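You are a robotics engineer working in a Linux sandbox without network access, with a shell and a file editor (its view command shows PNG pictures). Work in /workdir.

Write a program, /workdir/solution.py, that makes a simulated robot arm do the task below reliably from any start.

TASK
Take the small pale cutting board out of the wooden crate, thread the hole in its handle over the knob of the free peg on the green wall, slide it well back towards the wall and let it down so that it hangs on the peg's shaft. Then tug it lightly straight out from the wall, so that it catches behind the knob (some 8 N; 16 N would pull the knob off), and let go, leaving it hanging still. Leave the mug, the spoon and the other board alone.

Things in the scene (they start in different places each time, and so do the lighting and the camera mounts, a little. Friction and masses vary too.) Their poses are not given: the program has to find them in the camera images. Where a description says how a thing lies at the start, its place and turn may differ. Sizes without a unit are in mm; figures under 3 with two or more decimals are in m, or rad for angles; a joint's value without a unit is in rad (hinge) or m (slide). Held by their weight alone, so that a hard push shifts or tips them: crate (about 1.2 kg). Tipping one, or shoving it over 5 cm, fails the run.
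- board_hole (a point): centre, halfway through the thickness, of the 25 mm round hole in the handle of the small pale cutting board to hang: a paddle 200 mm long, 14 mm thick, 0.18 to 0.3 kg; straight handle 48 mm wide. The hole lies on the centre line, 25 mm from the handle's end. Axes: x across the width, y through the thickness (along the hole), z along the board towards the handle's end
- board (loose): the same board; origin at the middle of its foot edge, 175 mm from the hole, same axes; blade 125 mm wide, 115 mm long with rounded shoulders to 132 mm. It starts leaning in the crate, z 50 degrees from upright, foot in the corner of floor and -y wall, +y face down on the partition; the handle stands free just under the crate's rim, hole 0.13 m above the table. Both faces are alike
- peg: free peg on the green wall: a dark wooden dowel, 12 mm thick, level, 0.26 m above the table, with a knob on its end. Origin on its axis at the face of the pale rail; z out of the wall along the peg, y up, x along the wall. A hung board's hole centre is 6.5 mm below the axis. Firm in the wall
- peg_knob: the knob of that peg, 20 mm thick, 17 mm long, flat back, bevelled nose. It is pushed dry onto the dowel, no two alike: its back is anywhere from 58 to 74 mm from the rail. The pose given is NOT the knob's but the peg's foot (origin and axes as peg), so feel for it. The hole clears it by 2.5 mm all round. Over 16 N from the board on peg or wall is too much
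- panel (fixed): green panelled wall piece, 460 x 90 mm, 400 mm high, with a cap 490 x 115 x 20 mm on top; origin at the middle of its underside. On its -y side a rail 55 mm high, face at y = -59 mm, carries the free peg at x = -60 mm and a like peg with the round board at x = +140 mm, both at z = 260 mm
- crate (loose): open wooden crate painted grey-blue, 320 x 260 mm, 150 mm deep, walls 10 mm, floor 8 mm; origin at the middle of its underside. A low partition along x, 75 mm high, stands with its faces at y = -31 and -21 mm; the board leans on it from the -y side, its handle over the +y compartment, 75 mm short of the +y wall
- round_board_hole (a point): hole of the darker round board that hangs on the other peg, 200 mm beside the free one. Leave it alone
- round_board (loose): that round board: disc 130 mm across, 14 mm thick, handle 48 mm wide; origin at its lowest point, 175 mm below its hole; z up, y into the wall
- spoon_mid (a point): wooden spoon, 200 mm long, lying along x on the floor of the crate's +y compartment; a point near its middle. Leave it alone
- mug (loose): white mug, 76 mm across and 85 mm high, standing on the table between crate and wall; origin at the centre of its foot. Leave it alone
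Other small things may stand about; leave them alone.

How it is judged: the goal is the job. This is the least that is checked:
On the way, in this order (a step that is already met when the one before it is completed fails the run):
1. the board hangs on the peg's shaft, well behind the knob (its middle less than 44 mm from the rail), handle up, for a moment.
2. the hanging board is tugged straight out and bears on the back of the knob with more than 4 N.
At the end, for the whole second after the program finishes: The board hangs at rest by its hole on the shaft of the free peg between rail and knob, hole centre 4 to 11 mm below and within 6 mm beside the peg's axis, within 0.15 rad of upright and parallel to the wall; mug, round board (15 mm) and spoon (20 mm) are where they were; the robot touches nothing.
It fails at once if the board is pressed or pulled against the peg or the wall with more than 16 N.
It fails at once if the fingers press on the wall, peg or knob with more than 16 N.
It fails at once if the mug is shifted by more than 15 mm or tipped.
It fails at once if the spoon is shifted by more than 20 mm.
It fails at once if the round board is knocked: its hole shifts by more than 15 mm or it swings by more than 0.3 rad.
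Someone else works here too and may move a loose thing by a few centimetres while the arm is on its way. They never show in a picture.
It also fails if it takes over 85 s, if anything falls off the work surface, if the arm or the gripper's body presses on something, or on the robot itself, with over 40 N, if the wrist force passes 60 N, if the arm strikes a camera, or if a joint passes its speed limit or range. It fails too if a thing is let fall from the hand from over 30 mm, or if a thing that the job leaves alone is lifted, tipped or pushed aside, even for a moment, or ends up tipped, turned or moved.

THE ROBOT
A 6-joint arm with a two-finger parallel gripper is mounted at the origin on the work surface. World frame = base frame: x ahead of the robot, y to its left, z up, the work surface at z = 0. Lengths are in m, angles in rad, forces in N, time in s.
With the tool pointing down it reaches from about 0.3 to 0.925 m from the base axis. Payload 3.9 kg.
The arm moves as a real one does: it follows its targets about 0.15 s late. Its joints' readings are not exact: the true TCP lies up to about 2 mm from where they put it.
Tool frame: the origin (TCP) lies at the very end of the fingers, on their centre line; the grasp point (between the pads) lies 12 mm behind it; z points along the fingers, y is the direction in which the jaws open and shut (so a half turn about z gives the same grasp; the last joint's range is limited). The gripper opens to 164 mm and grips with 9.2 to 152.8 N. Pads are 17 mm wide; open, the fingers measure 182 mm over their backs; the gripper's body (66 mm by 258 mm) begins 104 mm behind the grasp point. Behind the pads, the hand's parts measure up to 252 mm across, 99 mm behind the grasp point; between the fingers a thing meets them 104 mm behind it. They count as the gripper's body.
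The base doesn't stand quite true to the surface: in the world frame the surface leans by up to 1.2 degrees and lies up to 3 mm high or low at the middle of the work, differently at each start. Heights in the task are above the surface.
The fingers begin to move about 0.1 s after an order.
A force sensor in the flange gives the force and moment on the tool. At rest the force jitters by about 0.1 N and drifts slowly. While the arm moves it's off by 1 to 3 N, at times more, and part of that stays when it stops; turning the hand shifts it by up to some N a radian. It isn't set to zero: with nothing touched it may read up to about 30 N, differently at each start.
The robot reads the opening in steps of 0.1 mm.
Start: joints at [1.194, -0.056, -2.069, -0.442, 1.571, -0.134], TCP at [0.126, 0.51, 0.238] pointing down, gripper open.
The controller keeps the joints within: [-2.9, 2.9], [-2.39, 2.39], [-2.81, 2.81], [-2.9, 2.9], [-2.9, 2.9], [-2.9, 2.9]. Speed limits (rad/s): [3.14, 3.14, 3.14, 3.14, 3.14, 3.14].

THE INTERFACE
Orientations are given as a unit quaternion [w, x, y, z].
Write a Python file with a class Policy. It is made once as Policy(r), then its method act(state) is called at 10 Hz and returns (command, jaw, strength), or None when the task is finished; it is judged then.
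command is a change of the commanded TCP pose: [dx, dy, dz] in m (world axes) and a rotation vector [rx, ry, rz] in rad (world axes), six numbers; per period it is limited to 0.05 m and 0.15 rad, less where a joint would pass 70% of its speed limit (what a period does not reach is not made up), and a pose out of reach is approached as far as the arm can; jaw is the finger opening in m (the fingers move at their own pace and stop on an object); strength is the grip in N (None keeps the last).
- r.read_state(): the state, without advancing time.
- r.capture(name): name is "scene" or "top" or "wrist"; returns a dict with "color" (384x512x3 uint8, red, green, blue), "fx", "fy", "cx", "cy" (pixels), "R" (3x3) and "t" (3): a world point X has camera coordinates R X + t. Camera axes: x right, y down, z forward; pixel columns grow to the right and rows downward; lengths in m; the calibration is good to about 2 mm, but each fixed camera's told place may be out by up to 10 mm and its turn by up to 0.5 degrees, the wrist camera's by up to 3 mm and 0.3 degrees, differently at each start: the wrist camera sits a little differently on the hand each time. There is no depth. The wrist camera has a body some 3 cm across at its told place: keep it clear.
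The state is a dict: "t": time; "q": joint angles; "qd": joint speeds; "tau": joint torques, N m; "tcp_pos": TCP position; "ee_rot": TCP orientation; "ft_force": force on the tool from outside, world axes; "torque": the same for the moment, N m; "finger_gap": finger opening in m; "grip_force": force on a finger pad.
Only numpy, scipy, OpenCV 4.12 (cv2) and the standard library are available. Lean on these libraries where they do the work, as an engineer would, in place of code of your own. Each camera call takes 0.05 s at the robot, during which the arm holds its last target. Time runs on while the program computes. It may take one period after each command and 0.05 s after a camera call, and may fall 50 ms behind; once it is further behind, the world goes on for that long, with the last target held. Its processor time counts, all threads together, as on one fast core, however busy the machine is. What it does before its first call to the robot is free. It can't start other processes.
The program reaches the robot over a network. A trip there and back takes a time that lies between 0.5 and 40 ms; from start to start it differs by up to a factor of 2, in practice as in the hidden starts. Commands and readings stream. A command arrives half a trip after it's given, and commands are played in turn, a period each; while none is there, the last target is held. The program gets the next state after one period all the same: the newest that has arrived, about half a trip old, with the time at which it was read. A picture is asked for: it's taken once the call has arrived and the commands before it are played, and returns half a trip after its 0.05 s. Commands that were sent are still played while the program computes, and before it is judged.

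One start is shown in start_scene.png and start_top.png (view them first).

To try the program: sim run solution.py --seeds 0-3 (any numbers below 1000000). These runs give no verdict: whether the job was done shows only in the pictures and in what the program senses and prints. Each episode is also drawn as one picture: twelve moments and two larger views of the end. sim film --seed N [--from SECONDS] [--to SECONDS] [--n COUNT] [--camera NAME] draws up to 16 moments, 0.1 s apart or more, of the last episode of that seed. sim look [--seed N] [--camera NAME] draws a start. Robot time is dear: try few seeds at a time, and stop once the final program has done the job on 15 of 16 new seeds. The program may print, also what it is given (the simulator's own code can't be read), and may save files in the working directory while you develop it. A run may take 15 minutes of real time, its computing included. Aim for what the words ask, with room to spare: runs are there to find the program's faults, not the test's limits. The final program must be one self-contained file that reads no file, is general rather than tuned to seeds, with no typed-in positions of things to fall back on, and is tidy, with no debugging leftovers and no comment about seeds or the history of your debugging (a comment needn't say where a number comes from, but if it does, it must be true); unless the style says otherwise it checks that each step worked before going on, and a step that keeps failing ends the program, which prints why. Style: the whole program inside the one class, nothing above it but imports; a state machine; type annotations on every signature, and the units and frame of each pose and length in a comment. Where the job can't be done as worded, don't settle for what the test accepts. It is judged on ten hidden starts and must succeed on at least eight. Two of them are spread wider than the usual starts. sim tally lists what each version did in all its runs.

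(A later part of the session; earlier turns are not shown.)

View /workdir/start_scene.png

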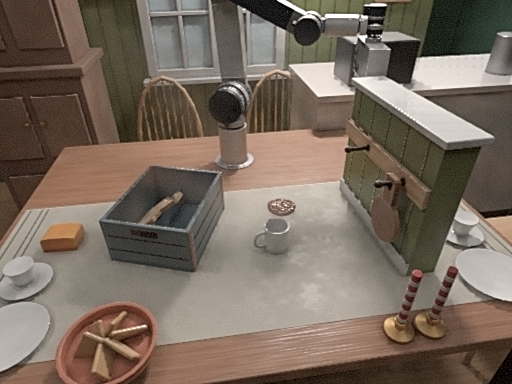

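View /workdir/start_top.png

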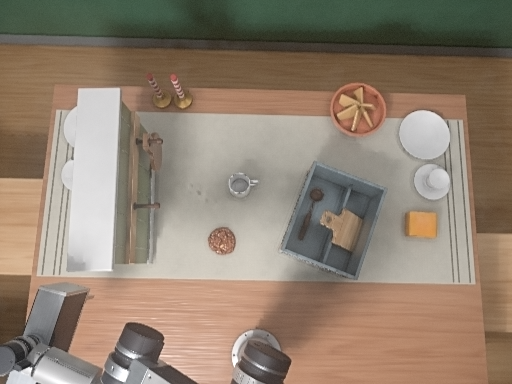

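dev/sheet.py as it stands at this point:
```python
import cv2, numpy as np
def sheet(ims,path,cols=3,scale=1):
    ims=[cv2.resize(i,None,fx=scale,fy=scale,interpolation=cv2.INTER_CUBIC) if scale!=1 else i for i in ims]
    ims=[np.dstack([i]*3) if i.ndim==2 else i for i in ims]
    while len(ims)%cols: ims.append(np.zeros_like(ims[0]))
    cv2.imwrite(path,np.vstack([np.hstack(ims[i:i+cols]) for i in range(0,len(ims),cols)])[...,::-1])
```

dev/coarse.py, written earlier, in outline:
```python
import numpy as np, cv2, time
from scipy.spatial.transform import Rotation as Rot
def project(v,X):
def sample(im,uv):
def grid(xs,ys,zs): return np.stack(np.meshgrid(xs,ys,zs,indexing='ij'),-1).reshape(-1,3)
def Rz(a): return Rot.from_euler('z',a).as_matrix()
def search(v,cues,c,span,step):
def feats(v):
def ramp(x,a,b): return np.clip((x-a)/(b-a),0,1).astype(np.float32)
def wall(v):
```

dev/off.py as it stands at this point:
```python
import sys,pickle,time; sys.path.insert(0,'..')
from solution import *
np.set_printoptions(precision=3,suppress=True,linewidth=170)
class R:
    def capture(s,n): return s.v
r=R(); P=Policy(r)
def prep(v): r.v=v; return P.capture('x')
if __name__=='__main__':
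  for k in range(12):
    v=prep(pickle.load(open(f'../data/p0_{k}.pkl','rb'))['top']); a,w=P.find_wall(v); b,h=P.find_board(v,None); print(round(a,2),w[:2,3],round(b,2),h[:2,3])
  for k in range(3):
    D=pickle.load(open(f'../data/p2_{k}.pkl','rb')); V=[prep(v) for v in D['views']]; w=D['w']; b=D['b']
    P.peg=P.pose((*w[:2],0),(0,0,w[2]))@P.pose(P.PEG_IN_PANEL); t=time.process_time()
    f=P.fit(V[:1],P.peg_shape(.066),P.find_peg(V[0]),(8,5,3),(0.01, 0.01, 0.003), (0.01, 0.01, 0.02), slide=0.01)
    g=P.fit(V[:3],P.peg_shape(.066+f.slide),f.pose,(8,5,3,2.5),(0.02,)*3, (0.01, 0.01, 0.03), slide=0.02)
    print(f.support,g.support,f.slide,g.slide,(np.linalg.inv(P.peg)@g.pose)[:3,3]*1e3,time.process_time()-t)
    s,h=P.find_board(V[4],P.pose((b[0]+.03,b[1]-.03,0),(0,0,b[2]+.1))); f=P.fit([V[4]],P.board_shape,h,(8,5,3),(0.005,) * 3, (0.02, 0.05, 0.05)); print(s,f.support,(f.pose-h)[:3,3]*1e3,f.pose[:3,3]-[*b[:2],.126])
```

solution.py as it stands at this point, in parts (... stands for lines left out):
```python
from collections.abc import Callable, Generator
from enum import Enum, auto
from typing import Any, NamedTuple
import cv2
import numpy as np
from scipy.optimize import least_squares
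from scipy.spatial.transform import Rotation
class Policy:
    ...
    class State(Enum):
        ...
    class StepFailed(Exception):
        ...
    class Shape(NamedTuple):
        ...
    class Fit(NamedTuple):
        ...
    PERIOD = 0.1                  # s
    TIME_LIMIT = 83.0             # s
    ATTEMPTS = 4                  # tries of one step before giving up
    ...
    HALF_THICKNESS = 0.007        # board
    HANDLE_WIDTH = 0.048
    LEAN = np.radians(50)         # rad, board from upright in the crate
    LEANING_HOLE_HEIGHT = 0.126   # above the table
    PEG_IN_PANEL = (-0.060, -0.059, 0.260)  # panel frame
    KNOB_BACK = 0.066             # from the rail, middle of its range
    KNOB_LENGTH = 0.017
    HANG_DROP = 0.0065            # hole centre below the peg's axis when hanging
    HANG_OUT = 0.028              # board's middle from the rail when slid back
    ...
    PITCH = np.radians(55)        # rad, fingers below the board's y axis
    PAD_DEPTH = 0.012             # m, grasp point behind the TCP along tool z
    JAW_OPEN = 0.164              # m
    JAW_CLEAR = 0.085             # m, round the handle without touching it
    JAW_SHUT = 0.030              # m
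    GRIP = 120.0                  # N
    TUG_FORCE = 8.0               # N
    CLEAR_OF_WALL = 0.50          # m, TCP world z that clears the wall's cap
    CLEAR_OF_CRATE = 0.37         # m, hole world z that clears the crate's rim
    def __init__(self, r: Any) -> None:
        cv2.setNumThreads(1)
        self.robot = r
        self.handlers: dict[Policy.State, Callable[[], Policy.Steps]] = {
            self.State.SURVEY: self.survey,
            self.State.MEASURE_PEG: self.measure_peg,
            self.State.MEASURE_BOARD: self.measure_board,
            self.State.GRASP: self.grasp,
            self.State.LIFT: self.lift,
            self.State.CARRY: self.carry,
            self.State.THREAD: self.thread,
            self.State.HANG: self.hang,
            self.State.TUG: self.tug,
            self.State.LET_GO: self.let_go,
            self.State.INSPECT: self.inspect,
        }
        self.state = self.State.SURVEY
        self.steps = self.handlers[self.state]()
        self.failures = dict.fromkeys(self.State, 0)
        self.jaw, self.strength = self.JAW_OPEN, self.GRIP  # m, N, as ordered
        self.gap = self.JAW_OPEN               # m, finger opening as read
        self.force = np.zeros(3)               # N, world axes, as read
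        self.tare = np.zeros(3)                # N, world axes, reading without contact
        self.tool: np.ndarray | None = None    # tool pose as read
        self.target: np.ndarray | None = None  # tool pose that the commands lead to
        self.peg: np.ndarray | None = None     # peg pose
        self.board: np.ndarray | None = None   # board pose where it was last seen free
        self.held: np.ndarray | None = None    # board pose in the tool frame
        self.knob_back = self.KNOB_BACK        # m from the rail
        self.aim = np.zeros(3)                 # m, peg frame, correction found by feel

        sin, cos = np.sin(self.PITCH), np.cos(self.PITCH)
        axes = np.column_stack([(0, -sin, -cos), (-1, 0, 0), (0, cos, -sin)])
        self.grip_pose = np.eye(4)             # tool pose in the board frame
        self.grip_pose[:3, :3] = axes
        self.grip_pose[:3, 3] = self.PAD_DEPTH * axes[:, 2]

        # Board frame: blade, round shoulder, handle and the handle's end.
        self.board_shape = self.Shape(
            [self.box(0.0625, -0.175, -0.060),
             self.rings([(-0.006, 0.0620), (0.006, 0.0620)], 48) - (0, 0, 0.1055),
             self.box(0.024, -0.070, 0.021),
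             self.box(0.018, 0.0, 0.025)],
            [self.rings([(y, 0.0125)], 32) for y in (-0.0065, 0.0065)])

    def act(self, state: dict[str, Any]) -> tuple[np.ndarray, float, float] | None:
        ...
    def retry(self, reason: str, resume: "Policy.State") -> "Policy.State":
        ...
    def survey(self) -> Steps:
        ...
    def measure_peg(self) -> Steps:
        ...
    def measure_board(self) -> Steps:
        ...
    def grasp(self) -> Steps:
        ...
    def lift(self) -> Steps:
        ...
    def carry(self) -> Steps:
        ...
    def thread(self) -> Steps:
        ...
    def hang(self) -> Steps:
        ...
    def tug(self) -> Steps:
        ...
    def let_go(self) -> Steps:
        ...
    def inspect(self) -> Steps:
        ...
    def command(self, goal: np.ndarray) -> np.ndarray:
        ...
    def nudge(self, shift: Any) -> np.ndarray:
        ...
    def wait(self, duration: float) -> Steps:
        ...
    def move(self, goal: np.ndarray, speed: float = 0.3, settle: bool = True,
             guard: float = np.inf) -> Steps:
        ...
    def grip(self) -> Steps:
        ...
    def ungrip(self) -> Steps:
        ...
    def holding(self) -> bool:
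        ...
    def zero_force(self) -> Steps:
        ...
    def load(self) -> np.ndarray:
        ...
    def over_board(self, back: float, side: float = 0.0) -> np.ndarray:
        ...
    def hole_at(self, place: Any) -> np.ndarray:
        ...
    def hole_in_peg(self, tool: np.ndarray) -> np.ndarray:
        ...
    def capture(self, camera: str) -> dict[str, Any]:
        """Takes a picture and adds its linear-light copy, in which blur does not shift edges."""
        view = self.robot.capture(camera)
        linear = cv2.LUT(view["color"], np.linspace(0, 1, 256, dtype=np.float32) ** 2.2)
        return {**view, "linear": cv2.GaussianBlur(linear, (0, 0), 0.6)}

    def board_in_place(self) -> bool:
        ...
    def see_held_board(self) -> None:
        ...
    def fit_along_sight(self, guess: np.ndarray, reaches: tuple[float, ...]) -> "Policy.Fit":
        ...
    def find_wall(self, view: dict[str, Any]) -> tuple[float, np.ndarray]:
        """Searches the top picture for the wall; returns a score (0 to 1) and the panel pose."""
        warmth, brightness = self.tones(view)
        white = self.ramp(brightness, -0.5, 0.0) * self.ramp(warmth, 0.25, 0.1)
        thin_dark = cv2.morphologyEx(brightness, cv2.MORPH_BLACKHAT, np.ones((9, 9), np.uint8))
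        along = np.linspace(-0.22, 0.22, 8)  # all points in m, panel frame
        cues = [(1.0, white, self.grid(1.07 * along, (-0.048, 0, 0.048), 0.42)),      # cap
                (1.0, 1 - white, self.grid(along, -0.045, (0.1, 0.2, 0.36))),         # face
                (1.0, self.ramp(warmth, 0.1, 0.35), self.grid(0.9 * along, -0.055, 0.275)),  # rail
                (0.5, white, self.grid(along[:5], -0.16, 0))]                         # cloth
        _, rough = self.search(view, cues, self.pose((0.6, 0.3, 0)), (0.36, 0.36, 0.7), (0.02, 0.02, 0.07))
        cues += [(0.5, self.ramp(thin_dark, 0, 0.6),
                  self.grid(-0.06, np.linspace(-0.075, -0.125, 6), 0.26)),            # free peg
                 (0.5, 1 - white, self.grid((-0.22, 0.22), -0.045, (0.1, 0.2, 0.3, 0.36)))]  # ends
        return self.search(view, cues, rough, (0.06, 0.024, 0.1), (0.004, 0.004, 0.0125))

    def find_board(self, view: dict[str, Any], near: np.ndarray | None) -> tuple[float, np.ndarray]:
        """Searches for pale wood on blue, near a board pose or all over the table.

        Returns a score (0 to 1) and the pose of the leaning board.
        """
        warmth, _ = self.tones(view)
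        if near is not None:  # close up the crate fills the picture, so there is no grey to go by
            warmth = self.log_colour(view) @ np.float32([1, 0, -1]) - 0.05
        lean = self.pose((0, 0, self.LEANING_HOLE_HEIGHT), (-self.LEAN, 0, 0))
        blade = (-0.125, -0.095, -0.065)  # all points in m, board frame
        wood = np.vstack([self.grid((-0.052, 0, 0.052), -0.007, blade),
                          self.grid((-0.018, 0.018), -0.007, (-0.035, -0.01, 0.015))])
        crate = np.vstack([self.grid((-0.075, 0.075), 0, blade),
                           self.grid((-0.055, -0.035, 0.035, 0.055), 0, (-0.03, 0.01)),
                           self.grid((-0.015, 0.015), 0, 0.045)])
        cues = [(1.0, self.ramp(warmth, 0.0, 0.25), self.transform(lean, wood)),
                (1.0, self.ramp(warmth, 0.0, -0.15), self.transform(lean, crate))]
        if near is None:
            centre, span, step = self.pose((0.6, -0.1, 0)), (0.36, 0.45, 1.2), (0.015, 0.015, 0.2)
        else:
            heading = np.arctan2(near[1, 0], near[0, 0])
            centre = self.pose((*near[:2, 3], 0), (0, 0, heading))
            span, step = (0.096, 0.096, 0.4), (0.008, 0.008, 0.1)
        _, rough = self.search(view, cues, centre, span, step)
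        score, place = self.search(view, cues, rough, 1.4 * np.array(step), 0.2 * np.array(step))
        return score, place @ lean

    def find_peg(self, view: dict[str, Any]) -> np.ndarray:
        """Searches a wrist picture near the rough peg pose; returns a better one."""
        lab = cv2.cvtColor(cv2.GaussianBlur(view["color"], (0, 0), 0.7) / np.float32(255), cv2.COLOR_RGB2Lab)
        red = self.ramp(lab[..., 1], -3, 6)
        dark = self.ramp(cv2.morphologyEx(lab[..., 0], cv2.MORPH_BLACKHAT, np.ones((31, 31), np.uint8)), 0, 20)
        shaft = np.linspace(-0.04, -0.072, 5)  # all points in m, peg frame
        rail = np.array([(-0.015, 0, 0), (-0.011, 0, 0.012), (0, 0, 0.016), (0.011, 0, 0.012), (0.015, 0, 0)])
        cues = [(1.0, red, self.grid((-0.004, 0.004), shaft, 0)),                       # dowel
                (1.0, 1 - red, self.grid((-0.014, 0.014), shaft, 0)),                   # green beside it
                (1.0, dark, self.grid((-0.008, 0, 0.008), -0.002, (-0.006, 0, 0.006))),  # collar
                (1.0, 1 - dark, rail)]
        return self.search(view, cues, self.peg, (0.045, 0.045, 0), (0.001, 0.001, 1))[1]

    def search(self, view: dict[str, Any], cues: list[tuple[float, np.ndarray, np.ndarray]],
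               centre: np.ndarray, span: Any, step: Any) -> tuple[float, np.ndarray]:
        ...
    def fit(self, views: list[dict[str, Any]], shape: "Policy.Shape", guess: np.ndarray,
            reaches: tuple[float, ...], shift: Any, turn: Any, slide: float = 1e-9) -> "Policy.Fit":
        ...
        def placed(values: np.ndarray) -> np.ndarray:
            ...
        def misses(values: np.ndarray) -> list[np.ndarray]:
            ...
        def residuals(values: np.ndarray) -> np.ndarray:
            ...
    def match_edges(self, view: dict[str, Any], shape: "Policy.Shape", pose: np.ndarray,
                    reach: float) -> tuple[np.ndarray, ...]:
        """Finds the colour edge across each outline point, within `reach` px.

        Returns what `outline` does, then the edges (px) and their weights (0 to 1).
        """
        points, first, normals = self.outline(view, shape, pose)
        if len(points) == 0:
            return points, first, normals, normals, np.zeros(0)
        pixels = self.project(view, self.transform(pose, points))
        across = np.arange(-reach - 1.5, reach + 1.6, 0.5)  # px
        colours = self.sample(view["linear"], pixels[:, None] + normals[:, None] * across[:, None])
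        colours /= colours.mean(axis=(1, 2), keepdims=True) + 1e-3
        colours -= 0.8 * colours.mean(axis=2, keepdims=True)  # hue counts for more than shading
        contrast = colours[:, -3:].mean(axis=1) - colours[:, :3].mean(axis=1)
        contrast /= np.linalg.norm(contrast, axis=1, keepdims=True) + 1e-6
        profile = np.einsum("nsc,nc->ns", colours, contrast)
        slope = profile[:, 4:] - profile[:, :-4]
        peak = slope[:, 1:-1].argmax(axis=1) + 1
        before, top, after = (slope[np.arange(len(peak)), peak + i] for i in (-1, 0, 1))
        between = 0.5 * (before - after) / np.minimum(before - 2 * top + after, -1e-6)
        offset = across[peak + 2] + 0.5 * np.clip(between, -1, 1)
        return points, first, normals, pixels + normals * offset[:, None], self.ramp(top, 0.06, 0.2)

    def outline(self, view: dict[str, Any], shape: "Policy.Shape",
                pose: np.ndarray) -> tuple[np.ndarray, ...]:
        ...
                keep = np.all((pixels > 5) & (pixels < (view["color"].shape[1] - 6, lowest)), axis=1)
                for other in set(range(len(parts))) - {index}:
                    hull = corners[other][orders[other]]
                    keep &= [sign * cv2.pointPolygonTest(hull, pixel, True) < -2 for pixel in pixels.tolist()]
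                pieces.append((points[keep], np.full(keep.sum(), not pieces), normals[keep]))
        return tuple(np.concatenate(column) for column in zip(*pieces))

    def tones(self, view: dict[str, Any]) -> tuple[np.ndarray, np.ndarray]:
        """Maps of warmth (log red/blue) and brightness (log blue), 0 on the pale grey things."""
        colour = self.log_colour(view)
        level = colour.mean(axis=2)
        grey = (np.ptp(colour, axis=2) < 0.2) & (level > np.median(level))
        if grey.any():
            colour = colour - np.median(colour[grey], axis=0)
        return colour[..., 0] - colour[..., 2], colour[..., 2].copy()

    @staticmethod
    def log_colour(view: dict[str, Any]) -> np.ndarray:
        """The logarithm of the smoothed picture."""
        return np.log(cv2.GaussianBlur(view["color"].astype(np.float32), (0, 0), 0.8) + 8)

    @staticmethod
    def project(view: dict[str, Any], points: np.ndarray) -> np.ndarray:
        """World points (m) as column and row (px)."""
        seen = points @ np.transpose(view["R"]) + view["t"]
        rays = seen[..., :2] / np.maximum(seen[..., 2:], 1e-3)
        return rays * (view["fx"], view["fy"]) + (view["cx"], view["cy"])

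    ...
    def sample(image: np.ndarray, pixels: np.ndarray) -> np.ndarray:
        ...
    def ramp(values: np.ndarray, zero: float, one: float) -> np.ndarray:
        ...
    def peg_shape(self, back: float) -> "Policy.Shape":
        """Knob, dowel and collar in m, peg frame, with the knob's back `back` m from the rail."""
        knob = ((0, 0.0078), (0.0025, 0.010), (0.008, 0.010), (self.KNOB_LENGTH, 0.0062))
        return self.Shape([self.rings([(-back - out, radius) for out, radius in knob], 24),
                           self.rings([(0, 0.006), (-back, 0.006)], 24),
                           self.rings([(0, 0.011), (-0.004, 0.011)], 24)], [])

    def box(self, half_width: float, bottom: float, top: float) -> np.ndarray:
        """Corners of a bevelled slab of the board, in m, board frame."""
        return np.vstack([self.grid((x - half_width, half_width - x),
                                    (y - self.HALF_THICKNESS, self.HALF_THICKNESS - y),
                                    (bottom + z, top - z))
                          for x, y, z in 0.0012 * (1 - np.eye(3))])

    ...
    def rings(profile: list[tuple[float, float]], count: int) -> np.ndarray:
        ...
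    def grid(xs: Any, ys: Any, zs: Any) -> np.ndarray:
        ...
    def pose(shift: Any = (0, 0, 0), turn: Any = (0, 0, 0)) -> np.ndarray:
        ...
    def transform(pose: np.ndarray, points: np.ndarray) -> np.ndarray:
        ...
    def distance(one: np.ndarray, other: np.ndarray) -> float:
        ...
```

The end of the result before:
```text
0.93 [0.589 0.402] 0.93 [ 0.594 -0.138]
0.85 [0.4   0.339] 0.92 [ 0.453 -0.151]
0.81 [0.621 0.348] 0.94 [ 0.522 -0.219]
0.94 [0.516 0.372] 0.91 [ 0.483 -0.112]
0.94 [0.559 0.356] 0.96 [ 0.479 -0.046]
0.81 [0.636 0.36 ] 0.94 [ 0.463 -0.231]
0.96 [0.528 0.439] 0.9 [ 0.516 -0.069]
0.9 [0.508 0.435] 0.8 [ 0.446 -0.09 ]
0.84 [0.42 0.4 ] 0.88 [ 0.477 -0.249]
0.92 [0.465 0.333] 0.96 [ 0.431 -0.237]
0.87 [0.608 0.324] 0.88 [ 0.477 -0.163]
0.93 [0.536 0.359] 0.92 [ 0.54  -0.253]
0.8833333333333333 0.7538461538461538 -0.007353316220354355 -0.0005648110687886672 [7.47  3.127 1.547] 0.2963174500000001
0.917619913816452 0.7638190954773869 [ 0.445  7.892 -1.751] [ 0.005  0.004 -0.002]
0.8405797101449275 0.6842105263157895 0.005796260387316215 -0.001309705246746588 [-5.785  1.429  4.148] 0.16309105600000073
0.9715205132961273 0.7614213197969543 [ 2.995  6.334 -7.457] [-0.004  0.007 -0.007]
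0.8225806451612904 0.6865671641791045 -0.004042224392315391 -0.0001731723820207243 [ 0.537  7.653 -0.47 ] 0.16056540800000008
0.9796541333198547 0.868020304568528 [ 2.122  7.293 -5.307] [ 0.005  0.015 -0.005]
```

```bash
cd /workdir; python3 - <<'E'
s=open('solution.py').read()
a=s.index('        warmth, brightness = self.tones(view)\n        white'); b=s.index('    def find_board')
s=s[:a]+'''        red, green, blue = cv2.split(self.balanced(view))
        white = self.ramp(blue, -0.5, 0.0) * self.ramp(red - blue, 0.25, 0.1)
        paint = self.ramp(red - green, 0.12, 0.03) * self.ramp(green - blue, 0.04, 0.15)
        wood = self.ramp(red - blue, 0.1, 0.35)
        along = np.linspace(-0.22, 0.22, 8)  # all points in m, panel frame
        cues = [(1.0, white, self.grid(1.07 * along, (-0.048, 0, 0.048), 0.42)),       # cap
                (0.5, 1 - white, self.grid(along, -0.045, (0.1, 0.2, 0.36))),          # face
                (0.5, paint, self.grid(along, -0.045, (0.1, 0.36))),
                (1.0, wood, self.grid(0.9 * along, -0.055, 0.275)),                    # rail
                (0.5, white, self.grid(along[:5], -0.16, 0))]                          # cloth
        _, rough = self.search(view, cues, self.pose((0.6, 0.3, 0)), (0.36, 0.36, 0.7), (0.02, 0.02, 0.07))

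        # Where it stands along its length shows in the free peg and the cap's ends.
        thin_dark = cv2.morphologyEx(green, cv2.MORPH_BLACKHAT, np.ones((9, 9), np.uint8))
        edges = cv2.morphologyEx(blue, cv2.MORPH_GRADIENT, np.ones((3, 3), np.uint8))
        cues += [(0.7, self.ramp(thin_dark, 0, 0.6), self.grid(-0.06, np.linspace(-0.075, -0.125, 6), 0.26)),
                 (0.7, self.ramp(edges, 0.02, 0.12), self.grid((-0.245, 0.245), along[2:6] / 2, 0.42))]
        return self.search(view, cues, rough, (0.14, 0.024, 0.1), (0.004, 0.004, 0.0125))

'''+s[b:]
s=s.replace('''        warmth, _ = self.tones(view)
        if near is not None:  # close up the crate fills the picture, so there is no grey to go by
            warmth = self.log_colour(view) @ np.float32([1, 0, -1]) - 0.05
''','''        if near is None:
            warmth = self.balanced(view) @ np.float32([1, 0, -1])
        else:  # close up the crate fills the picture, so there is no grey to balance on
            warmth = self.log_colour(view) @ np.float32([1, 0, -1]) - 0.05
''')
a=s.index('    def tones('); b=s.index('    @staticmethod\n    def log_colour')
s=s[:a]+'''    def balanced(self, view: dict[str, Any]) -> np.ndarray:
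        """The logarithm of the picture, set to 0 on the pale grey things in it."""
        colour = self.log_colour(view)
        level = colour.mean(axis=2)
        grey = (np.ptp(colour, axis=2) < 0.2) & (level > np.median(level))
        return colour - np.median(colour[grey], axis=0) if grey.any() else colour

'''+s[b:]
s=s.replace("self.grid((-0.015, 0.015), 0, 0.045)])","self.grid((-0.015, 0.015), 0.007, 0.035)])").replace("(-0.035, -0.01, 0.015))])","(-0.035, -0.01, 0.02))])")
s=s.replace("blade = (-0.125, -0.095, -0.065)","blade = (-0.125, -0.095, -0.065)")
open('solution.py','w').write(s)
E
cd dev; python3 off.py; cat > t7.py <<'E'
from off import *
orig=P.search
def spy(view,cues,centre,span,step):
    global C; C=(view,cues,centre); return orig(view,cues,centre,span,step)
P.search=spy
for k in range(12):
    v=prep(pickle.load(open(f'../data/p0_{k}.pkl','rb'))['top']); t=time.process_time(); a,w=P.find_wall(v); t=time.process_time()-t
    alt=max(orig(C[0],C[1],w@P.pose((d,0,0)),(.06,.012,.04),(.004,.004,.0125))[0] for d in (-.085,.085))
    print(k,round(a,2),round(alt,2),(np.linalg.inv(w)@C[2])[:2,3],round(t,2))
E
python3 t7.py
```

```text
0.92 [0.589 0.402] 0.92 [ 0.594 -0.138]
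0.83 [0.4  0.34] 0.91 [ 0.453 -0.151]
0.79 [0.617 0.347] 0.92 [ 0.522 -0.219]
0.9 [0.512 0.368] 0.89 [ 0.483 -0.112]
0.92 [0.559 0.356] 0.95 [ 0.479 -0.046]
0.9 [0.563 0.369] 0.94 [ 0.463 -0.231]
0.92 [0.528 0.439] 0.89 [ 0.516 -0.069]
0.91 [0.507 0.431] 0.8 [ 0.446 -0.09 ]
0.85 [0.42 0.4 ] 0.88 [ 0.477 -0.249]
0.83 [0.461 0.336] 0.95 [ 0.431 -0.237]
0.83 [0.608 0.323] 0.86 [ 0.477 -0.163]
0.87 [0.536 0.359] 0.9 [ 0.54  -0.253]
0.8833333333333333 0.7538461538461538 -0.007353316220354355 -0.0005648110687886672 [7.47  3.127 1.547] 0.4574639170000001
0.9130903482437134 0.7727272727272727 [-3.411  1.661 -1.637] [ 0.005  0.004 -0.002]
0.8405797101449275 0.6842105263157895 0.005796260387316215 -0.001309705246746588 [-5.785  1.429  4.148] 0.2673405029999998
0.9731779098510742 0.7563451776649747 [ 3.811  3.173 -7.228] [-0.004  0.007 -0.007]
0.8225806451612904 0.6865671641791045 -0.004042224392315391 -0.0001731723820207243 [ 0.537  7.653 -0.47 ] 0.25804274499999913
0.9769498109817505 0.868020304568528 [ 3.521  4.003 -5.271] [ 0.005  0.015 -0.005]
0 0.92 0.66 [-0.008 -0.004] 0.73
1 0.83 0.61 [-0.  0.] 0.68
2 0.79 0.59 [0.064 0.004] 0.73
3 0.9 0.69 [0.008 0.012] 0.73
4 0.92 0.67 [0.    0.004] 0.75
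5 0.9 0.69 [-0.024  0.009] 0.76
6 0.92 0.72 [-0.008  0.   ] 0.75
7 0.91 0.69 [-0.008  0.008] 0.78
8 0.85 0.61 [-0.  0.] 0.77
9 0.83 0.68 [-0.     0.004] 0.77
10 0.83 0.57 [-0.008 -0.004] 0.77
11 0.87 0.68 [ 0.004 -0.   ] 0.77
```

```bash
cd /workdir; cat > dev/go.sh <<'E'
cd /workdir; cat solution.py dev/hook.py > dev/logged.py; [ -n "$2" ] && echo "$2" >> dev/logged.py; sim run dev/logged.py --seeds $1
E
bash dev/go.sh 2-2
```

```text
seed 2: ran (27.43 s, 0.26 s of it while the program computed)
  peaks (forces smoothed over 0.04 s; joint_speed as a share of its limit): {'wrist_N': 2.59, 'joint_speed': 0.41}
  printed:
    0.0 SURVEY [0. 0. 0.] 164.0
    4.4 MEASURE_PEG [0. 0. 0.] 164.0
      fit MEASURE_PEG t=7.3 sup 0.78 d [-0.73 -3.13  0.67] [-0.04  0.01 -0.4 ] 5.7
      fit MEASURE_PEG t=9.9 sup 0.65 d [ 0.2  -4.7   3.34] [ 0.12 -0.02 -0.39] -1.7
    10.6 MEASURE_BOARD [0. 0. 0.] 164.0
      fit MEASURE_BOARD t=12.8 sup 0.73 d [-0.59  5.51 -3.55] [ 1.48 -0.81 -1.54] -0.0
      fit MEASURE_BOARD t=15.2 sup 0.54 d [ 0.54 -3.2   2.57] [ 0.5   0.19 -0.3 ] -0.0
    MEASURE_BOARD: the views of the board disagree; trying again
      fit MEASURE_BOARD t=16.4 sup 0.77 d [ 3.47  8.19 -3.15] [0.54 0.34 0.66] 0.0
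      fit MEASURE_BOARD t=18.9 sup 0.46 d [ 0.2  -4.3   3.43] [ 1.08  0.36 -2.74] -0.0
    MEASURE_BOARD: the views of the board disagree; trying again
      fit MEASURE_BOARD t=20.1 sup 0.72 d [ 3.06  4.33 -3.26] [ 1.67 -0.01 -2.75] -0.0
      fit MEASURE_BOARD t=22.4 sup 0.54 d [ 0.53 -2.47  1.92] [0.44 0.13 0.05] -0.0
    MEASURE_BOARD: the views of the board disagree; trying again
      fit MEASURE_BOARD t=23.6 sup 0.77 d [ 3.54  7.71 -2.85] [0.53 0.89 0.54] 0.0
      fit MEASURE_BOARD t=26.1 sup 0.52 d [ 0.08 -4.37  3.72] [ 1.42  0.53 -4.04] 0.0
    Stopped in MEASURE_BOARD: the views of the board disagree (4 tries)
    /workdir/data/r_0.0295_21767.pkl knob 70.0 peg [0.33 0.29 0.26]
seed 2 drawn, picture: /workdir/pics/film_17_2.png
1 run
```

```bash
cd /workdir/dev; cat >> off.py <<'E'
from sheet import sheet
import glob,os
def load(i=-1): return pickle.load(open(sorted(glob.glob('../data/r_*'),key=os.path.getmtime)[i] if isinstance(i,int) else glob.glob(f'../data/r_*{i}*')[0],'rb'))
def draw(v,shape,pose,half=100,sc=3):
    X,first,n,e,w=P.match_edges(v,shape,pose,3); q=P.project(v,P.transform(pose,X))
    im=cv2.resize(v['color'],None,fx=sc,fy=sc,interpolation=cv2.INTER_CUBIC)
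    for a,b,ww in zip(e,q,w):
        cv2.circle(im,tuple(((b+.5)*sc).astype(int)),1,(0,0,255),-1)
        if ww>.3: cv2.circle(im,tuple(((a+.5)*sc).astype(int)),1,(255,0,0),-1)
    x,y=[int(np.clip(c,half,l-half))*sc for c,l in zip((q.max(0)+q.min(0))/2,(512,384))]
    return im[y-half*sc:y+half*sc,x-half*sc:x+half*sc]
E
cat > t8.py <<'E'
from off import *
D=load(); ims=[]
for f in D['F'][2:6]:
    for v in D['V'][f['nv']-f['n']:f['nv']]: ims.append(draw(prep(v),P.board_shape,f['pose'],80,4))
sheet(ims,'../pics/a.png',3)
E
python3 t8.py
```

View /workdir/pics/a.png

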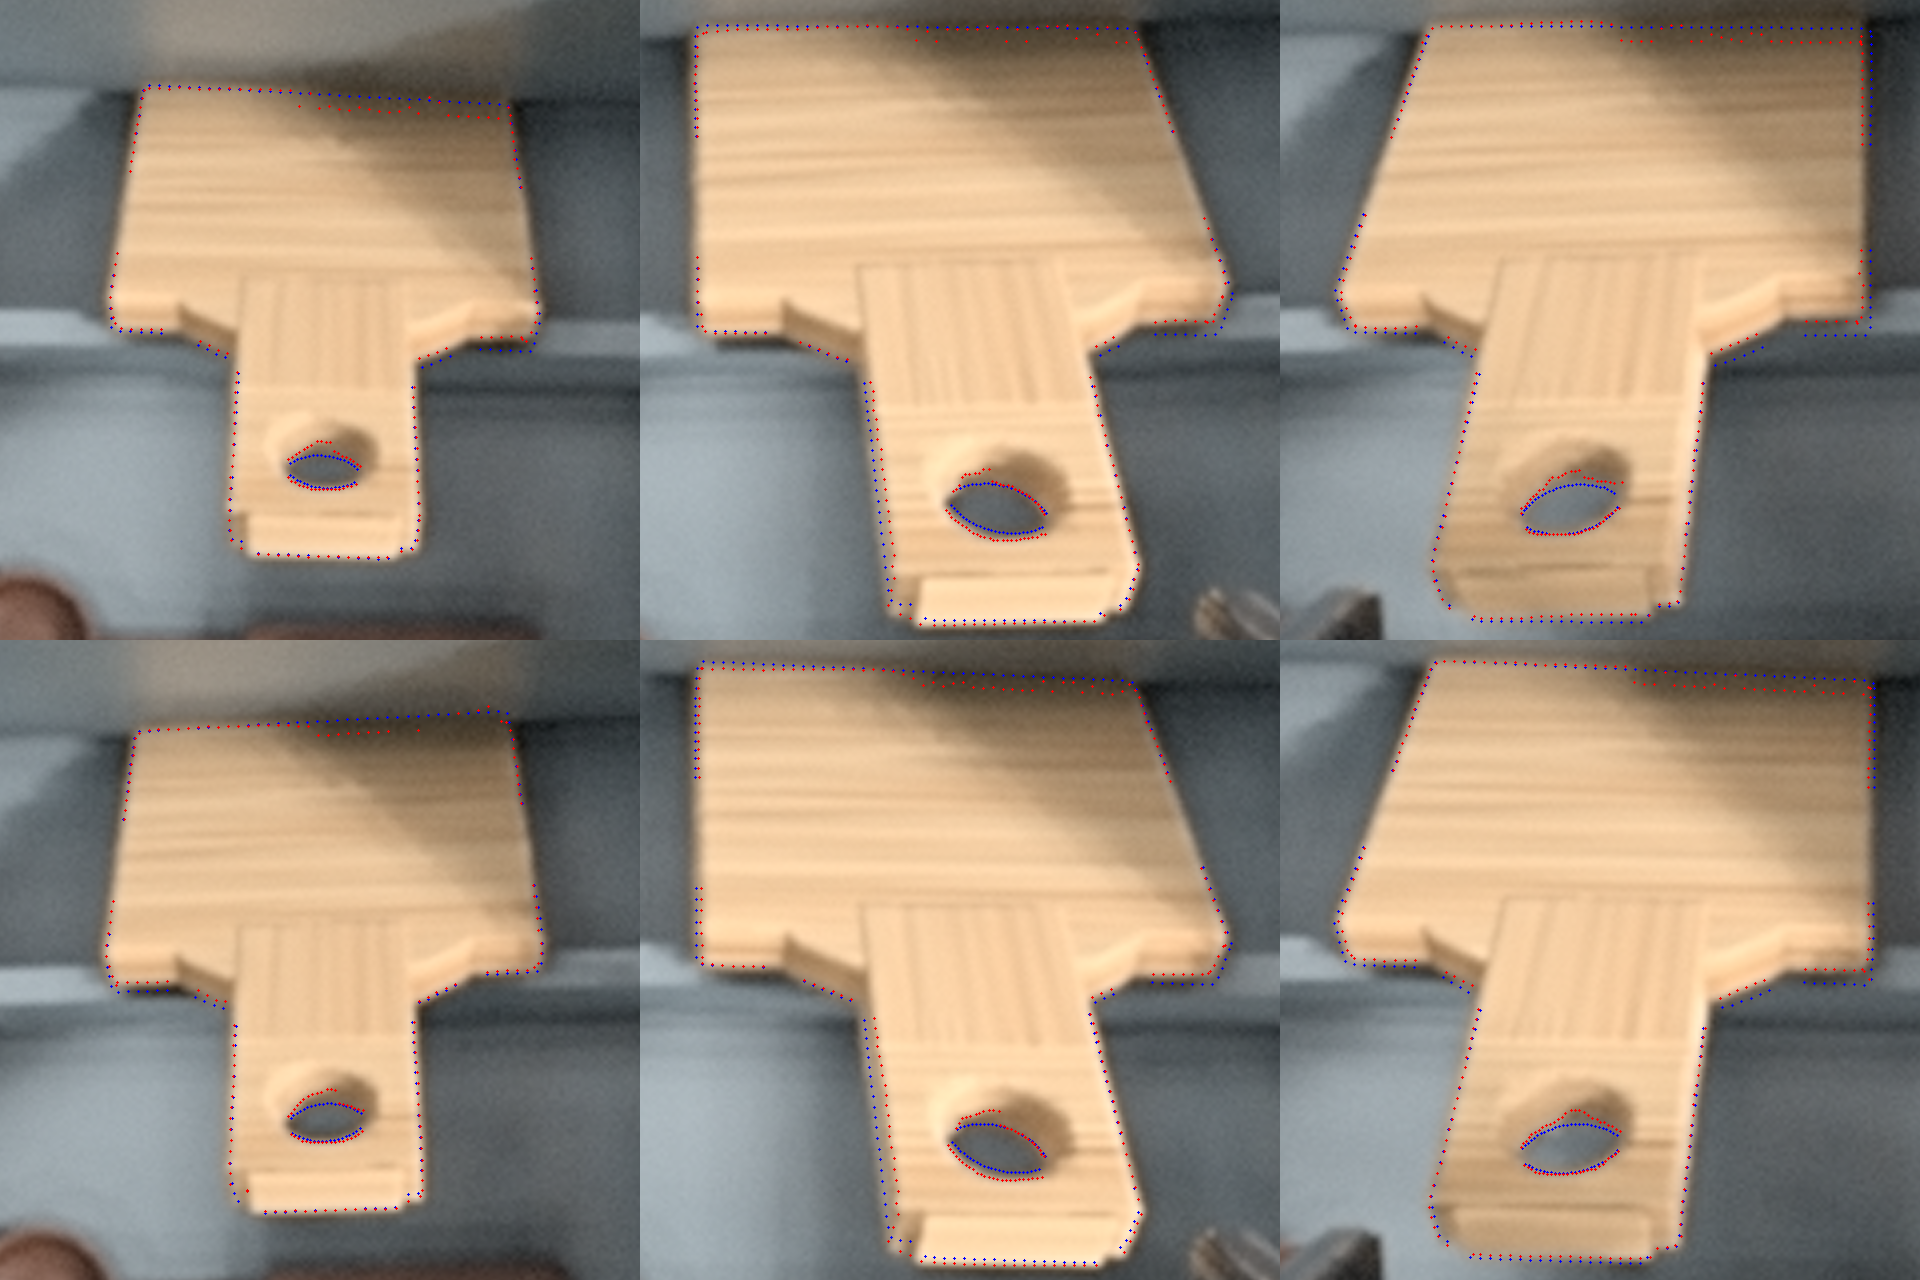

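```bash
cd /workdir/dev; cat > cal.py <<'E'
from off import *
from coarse import LEAN,Rz
from scipy.optimize import least_squares
g,lw=float(sys.argv[1]),float(sys.argv[2])
def prep(v): return dict(v,linear=cv2.GaussianBlur((v['color'].astype(np.float32)/255)**g,(0,0),.6))
src=open('../solution.py').read().replace('0.8 * colours.mean',f'{1-lw} * colours.mean').replace('self.ramp(top, 0.06, 0.2)',f'self.ramp(top, {0.06*g/2.2}, {0.2*g/2.2})')
ns={}; exec(src,ns); P=ns['Policy'](r)
def box(hw,z0,z1,b): return np.vstack([P.grid((x-hw,hw-x),(y-.007,.007-y),(z0+z,z1-z)) for x,y,z in b*(1-np.eye(3))])
names='bev hbev foot sh disc hy hr end hw hhw'.split()
th0=np.array([1.2,1.2,-175,-60,62,6.,12.5,25,62.5,24])
def shape(t):
    t=t*1e-3
    return P.Shape([box(t[8],t[2],t[3],t[0]),P.rings([(-.006,t[4]),(.006,t[4])],48)-(0,0,.1055),box(t[9],-.07,.021,t[1]),box(.018,0,t[7],t[1])],[P.rings([(y,t[6])],32) for y in(-t[5],t[5])])
groups=[]
for f,ii in (('p1_0',(4,5,6)),('p2_0',(4,5,6)),('p2_1',(4,5,6)),('p2_2',(4,5,6))):
    D=pickle.load(open(f'../data/{f}.pkl','rb')); b=D['b']; T=P.pose((*b[:2],.126),(0,0,b[2]))@P.pose(turn=(-P.LEAN,0,0)); groups.append([[prep(D['views'][i]) for i in ii],T])
D=load('21767'); groups.append([[prep(v) for v in D['V'][4:10]],D['F'][3]['pose']])
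def ev(t,reaches=(2.5,2.5),show=False):
    c=[];sh=shape(t)
    for G in groups:
        f=P.fit(G[0],sh,G[1],reaches,(.02,)*3,(.1,)*3)
        if show: G[1]=f.pose
        e=[]
        for v in G[0]:
            X,_,n,ed,w=P.match_edges(v,sh,f.pose,2.5); e.append(np.minimum(abs(np.sum((P.project(v,P.transform(f.pose,X))-ed)*n,1)),1.5)[w>.3])
        c.append(np.concatenate(e).mean())
        if show: print('  ',round(c[-1],3),round(f.support,2),f.pose[:3,3]*1e3,np.degrees(np.arccos(f.pose[2,2])).round(2))
    return np.mean(c)
ev(th0,(10,8,5,3,2.5,2.5),True); t=th0.copy(); best=ev(t)
for st in (1,.5):
  for i in range(len(t)):
    for s in (st,-st):
        n=0
        while n<3:
            u=t.copy();u[i]+=s*(.4 if i in(6,8,9) else 1); c=ev(u) if u[0]>0 and u[1]>0 else 9
            if c<best-1e-3: best,t=c,u;n+=1
            else: break
        if n: break
  ev(t,(3,2.5),True)
print(g,lw,round(best,3),dict(zip(names,t.round(2).tolist())))
E
export OPENBLAS_NUM_THREADS=1; for a in "1 0.2" "1 0.6" "1.6 0.3" "2.2 0.2"; do python3 cal.py $a > "/tmp/cal_$a" & done; wait; tail -n 30 /tmp/cal_*
```

```text
==> /tmp/cal_1 0.2 <==
   0.475 0.89 [ 532.685 -234.852  127.264] 50.19
   0.445 0.88 [488.652 -51.289 127.978] 49.56
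   0.501 0.73 [ 449.994 -153.88   121.654] 48.88
   0.485 0.83 [ 487.993 -103.528  123.495] 49.01
   0.611 0.61 [ 449.568 -154.016  123.643] 48.57
   0.361 0.86 [ 532.64  -234.92   128.496] 50.44
   0.335 0.92 [488.5   -51.126 129.892] 49.58
   0.336 0.89 [ 449.944 -153.79   124.002] 48.81
   0.365 0.9 [ 487.898 -103.584  125.445] 49.09
   0.531 0.79 [ 449.622 -153.656  124.001] 48.87
   0.33 0.89 [ 532.725 -234.527  127.578] 50.53
   0.341 0.97 [488.548 -51.18  128.753] 49.62
   0.31 0.9 [ 449.89  -153.778  122.821] 48.9
   0.345 0.89 [ 487.893 -103.534  124.224] 49.16
   0.534 0.83 [ 449.645 -153.697  123.484] 48.84
1.0 0.2 0.37 {'bev': 2.7, 'hbev': 0.2, 'foot': -176.0, 'sh': -60.0, 'disc': 61.0, 'hy': 6.0, 'hr': 12.5, 'end': 25.0, 'hw': 62.5, 'hhw': 24.2}

==> /tmp/cal_1 0.6 <==
   1.006 0.13 [ 521.452 -227.233  115.828] 54.49
   0.594 0.76 [488.632 -51.266 128.719] 49.13
   0.53 0.83 [ 449.767 -153.721  120.351] 49.2
   0.779 0.59 [ 486.975 -111.623  121.434] 47.74
   0.694 0.56 [ 449.514 -153.862  123.423] 48.69
   0.855 0.27 [ 523.599 -220.825  102.798] 60.9
   0.439 0.87 [488.535 -51.035 128.491] 50.27
   0.452 0.86 [ 449.83  -153.653  122.209] 49.56
   0.701 0.63 [ 487.102 -111.878  120.082] 48.23
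   0.595 0.71 [ 449.578 -153.678  123.213] 49.46
   0.843 0.26 [ 524.584 -221.609  103.165] 60.62
   0.426 0.91 [488.511 -50.973 128.291] 50.42
   0.436 0.89 [ 449.847 -153.689  122.078] 49.64
   0.632 0.61 [ 487.194 -112.35   120.979] 47.47
   0.59 0.67 [ 449.602 -153.895  122.67 ] 49.71
1.0 0.6 0.583 {'bev': 3.2, 'hbev': 0.2, 'foot': -171.5, 'sh': -59.0, 'disc': 61.0, 'hy': 6.0, 'hr': 12.5, 'end': 25.5, 'hw': 62.5, 'hhw': 24.0}

==> /tmp/cal_1.6 0.3 <==
   0.469 0.85 [ 532.765 -234.446  126.323] 50.47
   0.553 0.76 [488.597 -51.111 127.173] 49.46
   0.602 0.75 [ 449.841 -153.767  120.358] 48.83
   0.776 0.49 [ 486.931 -111.439  119.668] 48.04
   0.739 0.53 [ 449.539 -153.617  123.936] 48.15
   0.417 0.85 [ 532.774 -234.272  126.929] 51.2
   0.385 0.9 [488.47  -50.825 128.843] 49.79
   0.412 0.89 [ 449.879 -153.66   122.783] 48.85
   0.645 0.6 [ 487.158 -112.182  121.124] 46.89
   0.634 0.67 [ 449.604 -153.724  123.452] 48.74
   0.351 0.88 [ 532.731 -234.443  127.663] 51.15
   0.364 0.89 [488.5   -50.909 129.615] 49.69
   0.427 0.9 [ 449.878 -153.852  123.353] 48.78
   0.654 0.58 [ 487.092 -112.315  123.963] 45.89
   0.61 0.64 [ 449.554 -153.807  123.476] 48.77
1.6 0.3 0.482 {'bev': 3.2, 'hbev': 0.2, 'foot': -175.0, 'sh': -60.0, 'disc': 61.0, 'hy': 4.5, 'hr': 12.1, 'end': 25.0, 'hw': 62.3, 'hhw': 24.0}

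==> /tmp/cal_2.2 0.2 <==
   0.478 0.82 [ 532.815 -234.075  125.298] 50.75
   0.596 0.74 [488.491 -50.979 126.016] 49.55
   0.616 0.69 [ 449.831 -154.016  119.977] 48.46
   0.632 0.63 [ 487.167 -112.859  119.767] 45.61
   0.807 0.5 [ 449.599 -153.61   123.673] 47.97
   0.384 0.77 [ 532.758 -234.41   126.883] 50.62
   0.419 0.84 [488.4   -50.58  126.551] 50.66
   0.45 0.89 [ 449.839 -153.582  119.795] 49.76
   0.594 0.65 [ 487.091 -112.229  120.798] 46.78
   0.698 0.59 [ 449.7   -153.848  122.405] 49.18
   0.378 0.77 [ 532.647 -235.155  128.606] 50.12
   0.436 0.84 [488.358 -50.653 128.341] 50.41
   0.458 0.89 [ 449.896 -153.721  121.595] 49.46
   0.565 0.63 [ 487.213 -112.118  122.229] 46.66
   0.664 0.6 [ 449.584 -153.784  123.426] 49.07
2.2 0.2 0.5 {'bev': 3.2, 'hbev': 0.7, 'foot': -172.0, 'sh': -60.0, 'disc': 61.0, 'hy': 4.5, 'hr': 12.1, 'end': 25.0, 'hw': 62.3, 'hhw': 23.8}
```

```bash
cd /workdir; python3 - <<'E'
s=open('solution.py').read()
s=s.replace('''        """Takes a picture and adds its linear-light copy, in which blur does not shift edges."""
        view = self.robot.capture(camera)
        linear = cv2.LUT(view["color"], np.linspace(0, 1, 256, dtype=np.float32) ** 2.2)
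        return {**view, "linear": cv2.GaussianBlur(linear, (0, 0), 0.6)}''','''        """Takes a picture and adds a smoothed copy with values from 0 to 1."""
        view = self.robot.capture(camera)
        return {**view, "smooth": cv2.GaussianBlur(view["color"] / np.float32(255), (0, 0), 0.7)}''')
s=s.replace('view["linear"]','view["smooth"]').replace("self.ramp(top, 0.06, 0.2)","self.ramp(top, 0.025, 0.08)").replace("0.8 * colours.mean","0.85 * colours.mean")
s=s.replace('cv2.cvtColor(cv2.GaussianBlur(view["color"], (0, 0), 0.7) / np.float32(255), cv2.COLOR_RGB2Lab)','cv2.cvtColor(view["smooth"], cv2.COLOR_RGB2Lab)')
s=s.replace('np.log(cv2.GaussianBlur(view["color"].astype(np.float32), (0, 0), 0.8) + 8)','np.log(view["smooth"] + 0.03)')
s=s.replace("self.box(0.0625, -0.175, -0.060)","self.box(0.0625, -0.175, -0.060, 0.0026)").replace("0.0620","0.061").replace("self.box(0.024, -0.070, 0.021)","self.box(0.024, -0.070, 0.021, 0.0002)").replace("self.box(0.018, 0.0, 0.025)","self.box(0.018, 0.0, 0.025, 0.0002)").replace("(-0.0065, 0.0065)","(-0.006, 0.006)")
s=s.replace("top: float) -> np.ndarray","top: float, bevel: float) -> np.ndarray").replace("0.0012 * (1 - np.eye(3))","bevel * (1 - np.eye(3))")
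open('solution.py','w').write(s)
E
sed -i "s/k!='linear'/k!='smooth'/" dev/hook.py; cd dev; cat > t9.py <<'E'
from off import *
import itertools
for lw in (.05,.15,.25):
  src=open('../solution.py').read().replace('0.85 * colours.mean',f'{1-lw} * colours.mean'); ns={}; exec(src,ns); P=ns['Policy'](r); print(lw)
  for k in range(3):
    D=pickle.load(open(f'../data/p2_{k}.pkl','rb')); V=[prep(v) for v in D['views']]; w=D['w']; b=D['b']
    P.peg=P.pose((*w[:2],0),(0,0,w[2]))@P.pose(P.PEG_IN_PANEL)
    f=P.fit(V[:1],P.peg_shape(.066),P.find_peg(V[0]),(8,5,3),(0.01, 0.01, 0.003), (0.01, 0.01, 0.02), slide=0.01); o=[]
    for vs in (V[:3],V[:4],[V[0],V[3]]):
        g=P.fit(vs,P.peg_shape(.066+f.slide),f.pose,(8,5,3,2.5),(0.02,)*3, (0.01, 0.01, 0.03), slide=0.02); bk=.066+f.slide+g.slide
        o.append(np.r_[P.transform(np.linalg.inv(P.peg)@g.pose,np.array([0,-bk,0]))*1e3,bk*1e3,g.support].round(2))
    print(' peg',*o)
    s,h=P.find_board(V[4],P.pose((b[0],b[1],0),(0,0,b[2]))); T=P.fit(V[4:7],P.board_shape,h,(8,5,3,2.5),(0.02,) * 3, (0.05, 0.05, 0.05)).pose
    tool=lambda v:np.block([[v['Rt'],v['p'][:,None]],[np.zeros(3),1]])
    H0=H=np.linalg.inv(tool(V[6]))@T; o=[];o2=[]
    for v in V[7:]:
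        f=P.fit([v],P.board_shape,tool(v)@H,(8,5,3,2.5),(0.005, 0.00002, 0.005), (0.05, 0.05, 0.05)); H=np.linalg.inv(tool(v))@f.pose
        g=P.fit([v],P.board_shape,tool(v)@H,(3,2.5),(0.02,)*3, (0.05, 0.05, 0.05))
        o.append(np.r_[(np.linalg.inv(H0)@H)[:3,3]*1e3,f.support].round(2)); o2.append((np.linalg.inv(tool(v)@H0)@g.pose)[1,3]*1e3)
    print(' held',*o,'free y',np.array(o2).round(1))
E
python3 t9.py; python3 off.py | head -12
```

```text
0.05
 peg [  7.77 -55.12   1.7   58.5    0.77] [  7.68 -55.25   1.81  58.01   0.76] [  7.52 -55.03   1.76  57.67   0.87]
 held [-6.02 -0.    0.34  0.96] [-6.01 -0.    0.36  0.98] [-6.01  0.    0.24  0.98] [-6.01  0.    0.19  0.78] [-5.86  0.   -0.    0.95] free y [-0.5  0.1  0.4  1.6  2.3]
 peg [ -6.05 -68.72   3.95  70.34   0.62] [ -6.07 -68.59   3.89  69.41   0.68] [ -6.17 -67.32   2.44  69.53   0.87]
 held [3.61 0.   0.4  0.95] [3.56 0.   0.53 0.96] [3.61 0.   0.37 0.95] [ 3.   -0.    0.4   0.72] [3.79 0.   0.16 0.8 ] free y [0.4 0.9 1.2 1.9 2.5]
 peg [ -0.94 -53.99  -0.18  62.18   0.74] [ -1.07 -53.34  -0.58  62.41   0.64] [ -1.22 -50.77  -3.46  62.68   0.86]
 held [-3.43  0.   -0.34  0.88] [-3.26  0.   -0.31  0.9 ] [-3.55  0.01 -0.53  0.93] [-4.15  0.   -0.48  0.85] [-3.37  0.   -0.68  0.86] free y [0.8 1.  0.3 2.7 3.2]
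0.15
 peg [  7.61 -54.64   1.62  57.6    0.75] [  7.57 -54.87   1.69  57.67   0.78] [  7.54 -54.46   0.95  57.79   0.83]
 held [-6.05 -0.    0.31  0.98] [-6.03 -0.    0.33  0.99] [-6.03  0.    0.23  0.94] [-6.08  0.    0.28  0.88] [-5.83  0.    0.03  0.84] free y [-0.4  0.2  0.4  2.   3. ]
 peg [ -6.23 -68.36   3.8   69.44   0.59] [ -6.15 -67.98   3.62  69.03   0.59] [ -6.16 -67.11   1.99  69.65   0.9 ]
 held [3.61 0.   0.37 0.97] [3.58 0.   0.48 0.96] [3.62 0.   0.42 0.95] [3.22 0.   0.39 0.82] [3.69 0.   0.2  0.81] free y [0.4 0.6 0.8 1.4 2.4]
 peg [ -1.03 -53.8   -0.24  61.54   0.66] [ -1.13 -53.05  -0.59  61.81   0.55] [ -1.16 -50.45  -3.89  62.67   0.89]
 held [-3.49  0.   -0.14  0.86] [-3.32  0.   -0.2   0.91] [-3.59  0.01 -0.41  0.92] [-3.9  -0.01 -0.2   0.86] [-3.8  -0.   -0.42  0.79] free y [0.7 1.  0.1 2.4 4.8]
0.25
 peg [  7.59 -54.81   1.79  57.5    0.72] [  7.59 -54.87   1.74  57.62   0.72] [  7.63 -54.22   0.54  57.86   0.82]
 held [-6.05 -0.    0.26  0.96] [-6.07 -0.    0.31  0.97] [-6.05  0.    0.23  0.93] [-6.07  0.    0.27  0.85] [-5.85  0.    0.02  0.8 ] free y [-0.4  0.2  0.5  2.3  3.5]
 peg [ -6.26 -68.46   3.91  69.66   0.61] [ -6.15 -68.     3.71  69.05   0.59] [ -6.14 -67.22   2.26  69.57   0.9 ]
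 held [3.62 0.   0.37 0.97] [3.55 0.   0.44 0.97] [3.63 0.   0.41 0.95] [3.47 0.   0.44 0.82] [3.84 0.   0.23 0.79] free y [0.2 0.4 0.8 1.1 4. ]
 peg [ -1.09 -53.89  -0.19  61.57   0.63] [ -1.14 -53.05  -0.52  61.85   0.58] [ -1.2  -50.58  -3.71  62.82   0.85]
 held [-3.52  0.   -0.08  0.83] [-3.2   0.   -0.23  0.91] [-3.59  0.   -0.38  0.92] [-2.32 -0.    0.03  0.87] [-2.46 -0.   -0.11  0.79] free y [0.8 1.  0.5 0.7 4.8]
0.92 [0.589 0.402] 0.92 [ 0.594 -0.138]
0.83 [0.4  0.34] 0.92 [ 0.453 -0.151]
0.79 [0.617 0.347] 0.93 [ 0.522 -0.219]
0.91 [0.512 0.368] 0.9 [ 0.483 -0.112]
0.92 [0.559 0.356] 0.96 [ 0.48  -0.048]
0.9 [0.563 0.369] 0.94 [ 0.463 -0.231]
0.93 [0.528 0.439] 0.9 [ 0.516 -0.069]
0.92 [0.507 0.431] 0.8 [ 0.446 -0.09 ]
0.85 [0.42 0.4 ] 0.88 [ 0.477 -0.249]
0.83 [0.461 0.336] 0.95 [ 0.431 -0.237]
0.83 [0.608 0.323] 0.87 [ 0.477 -0.163]
0.87 [0.536 0.359] 0.91 [ 0.54  -0.253]
```

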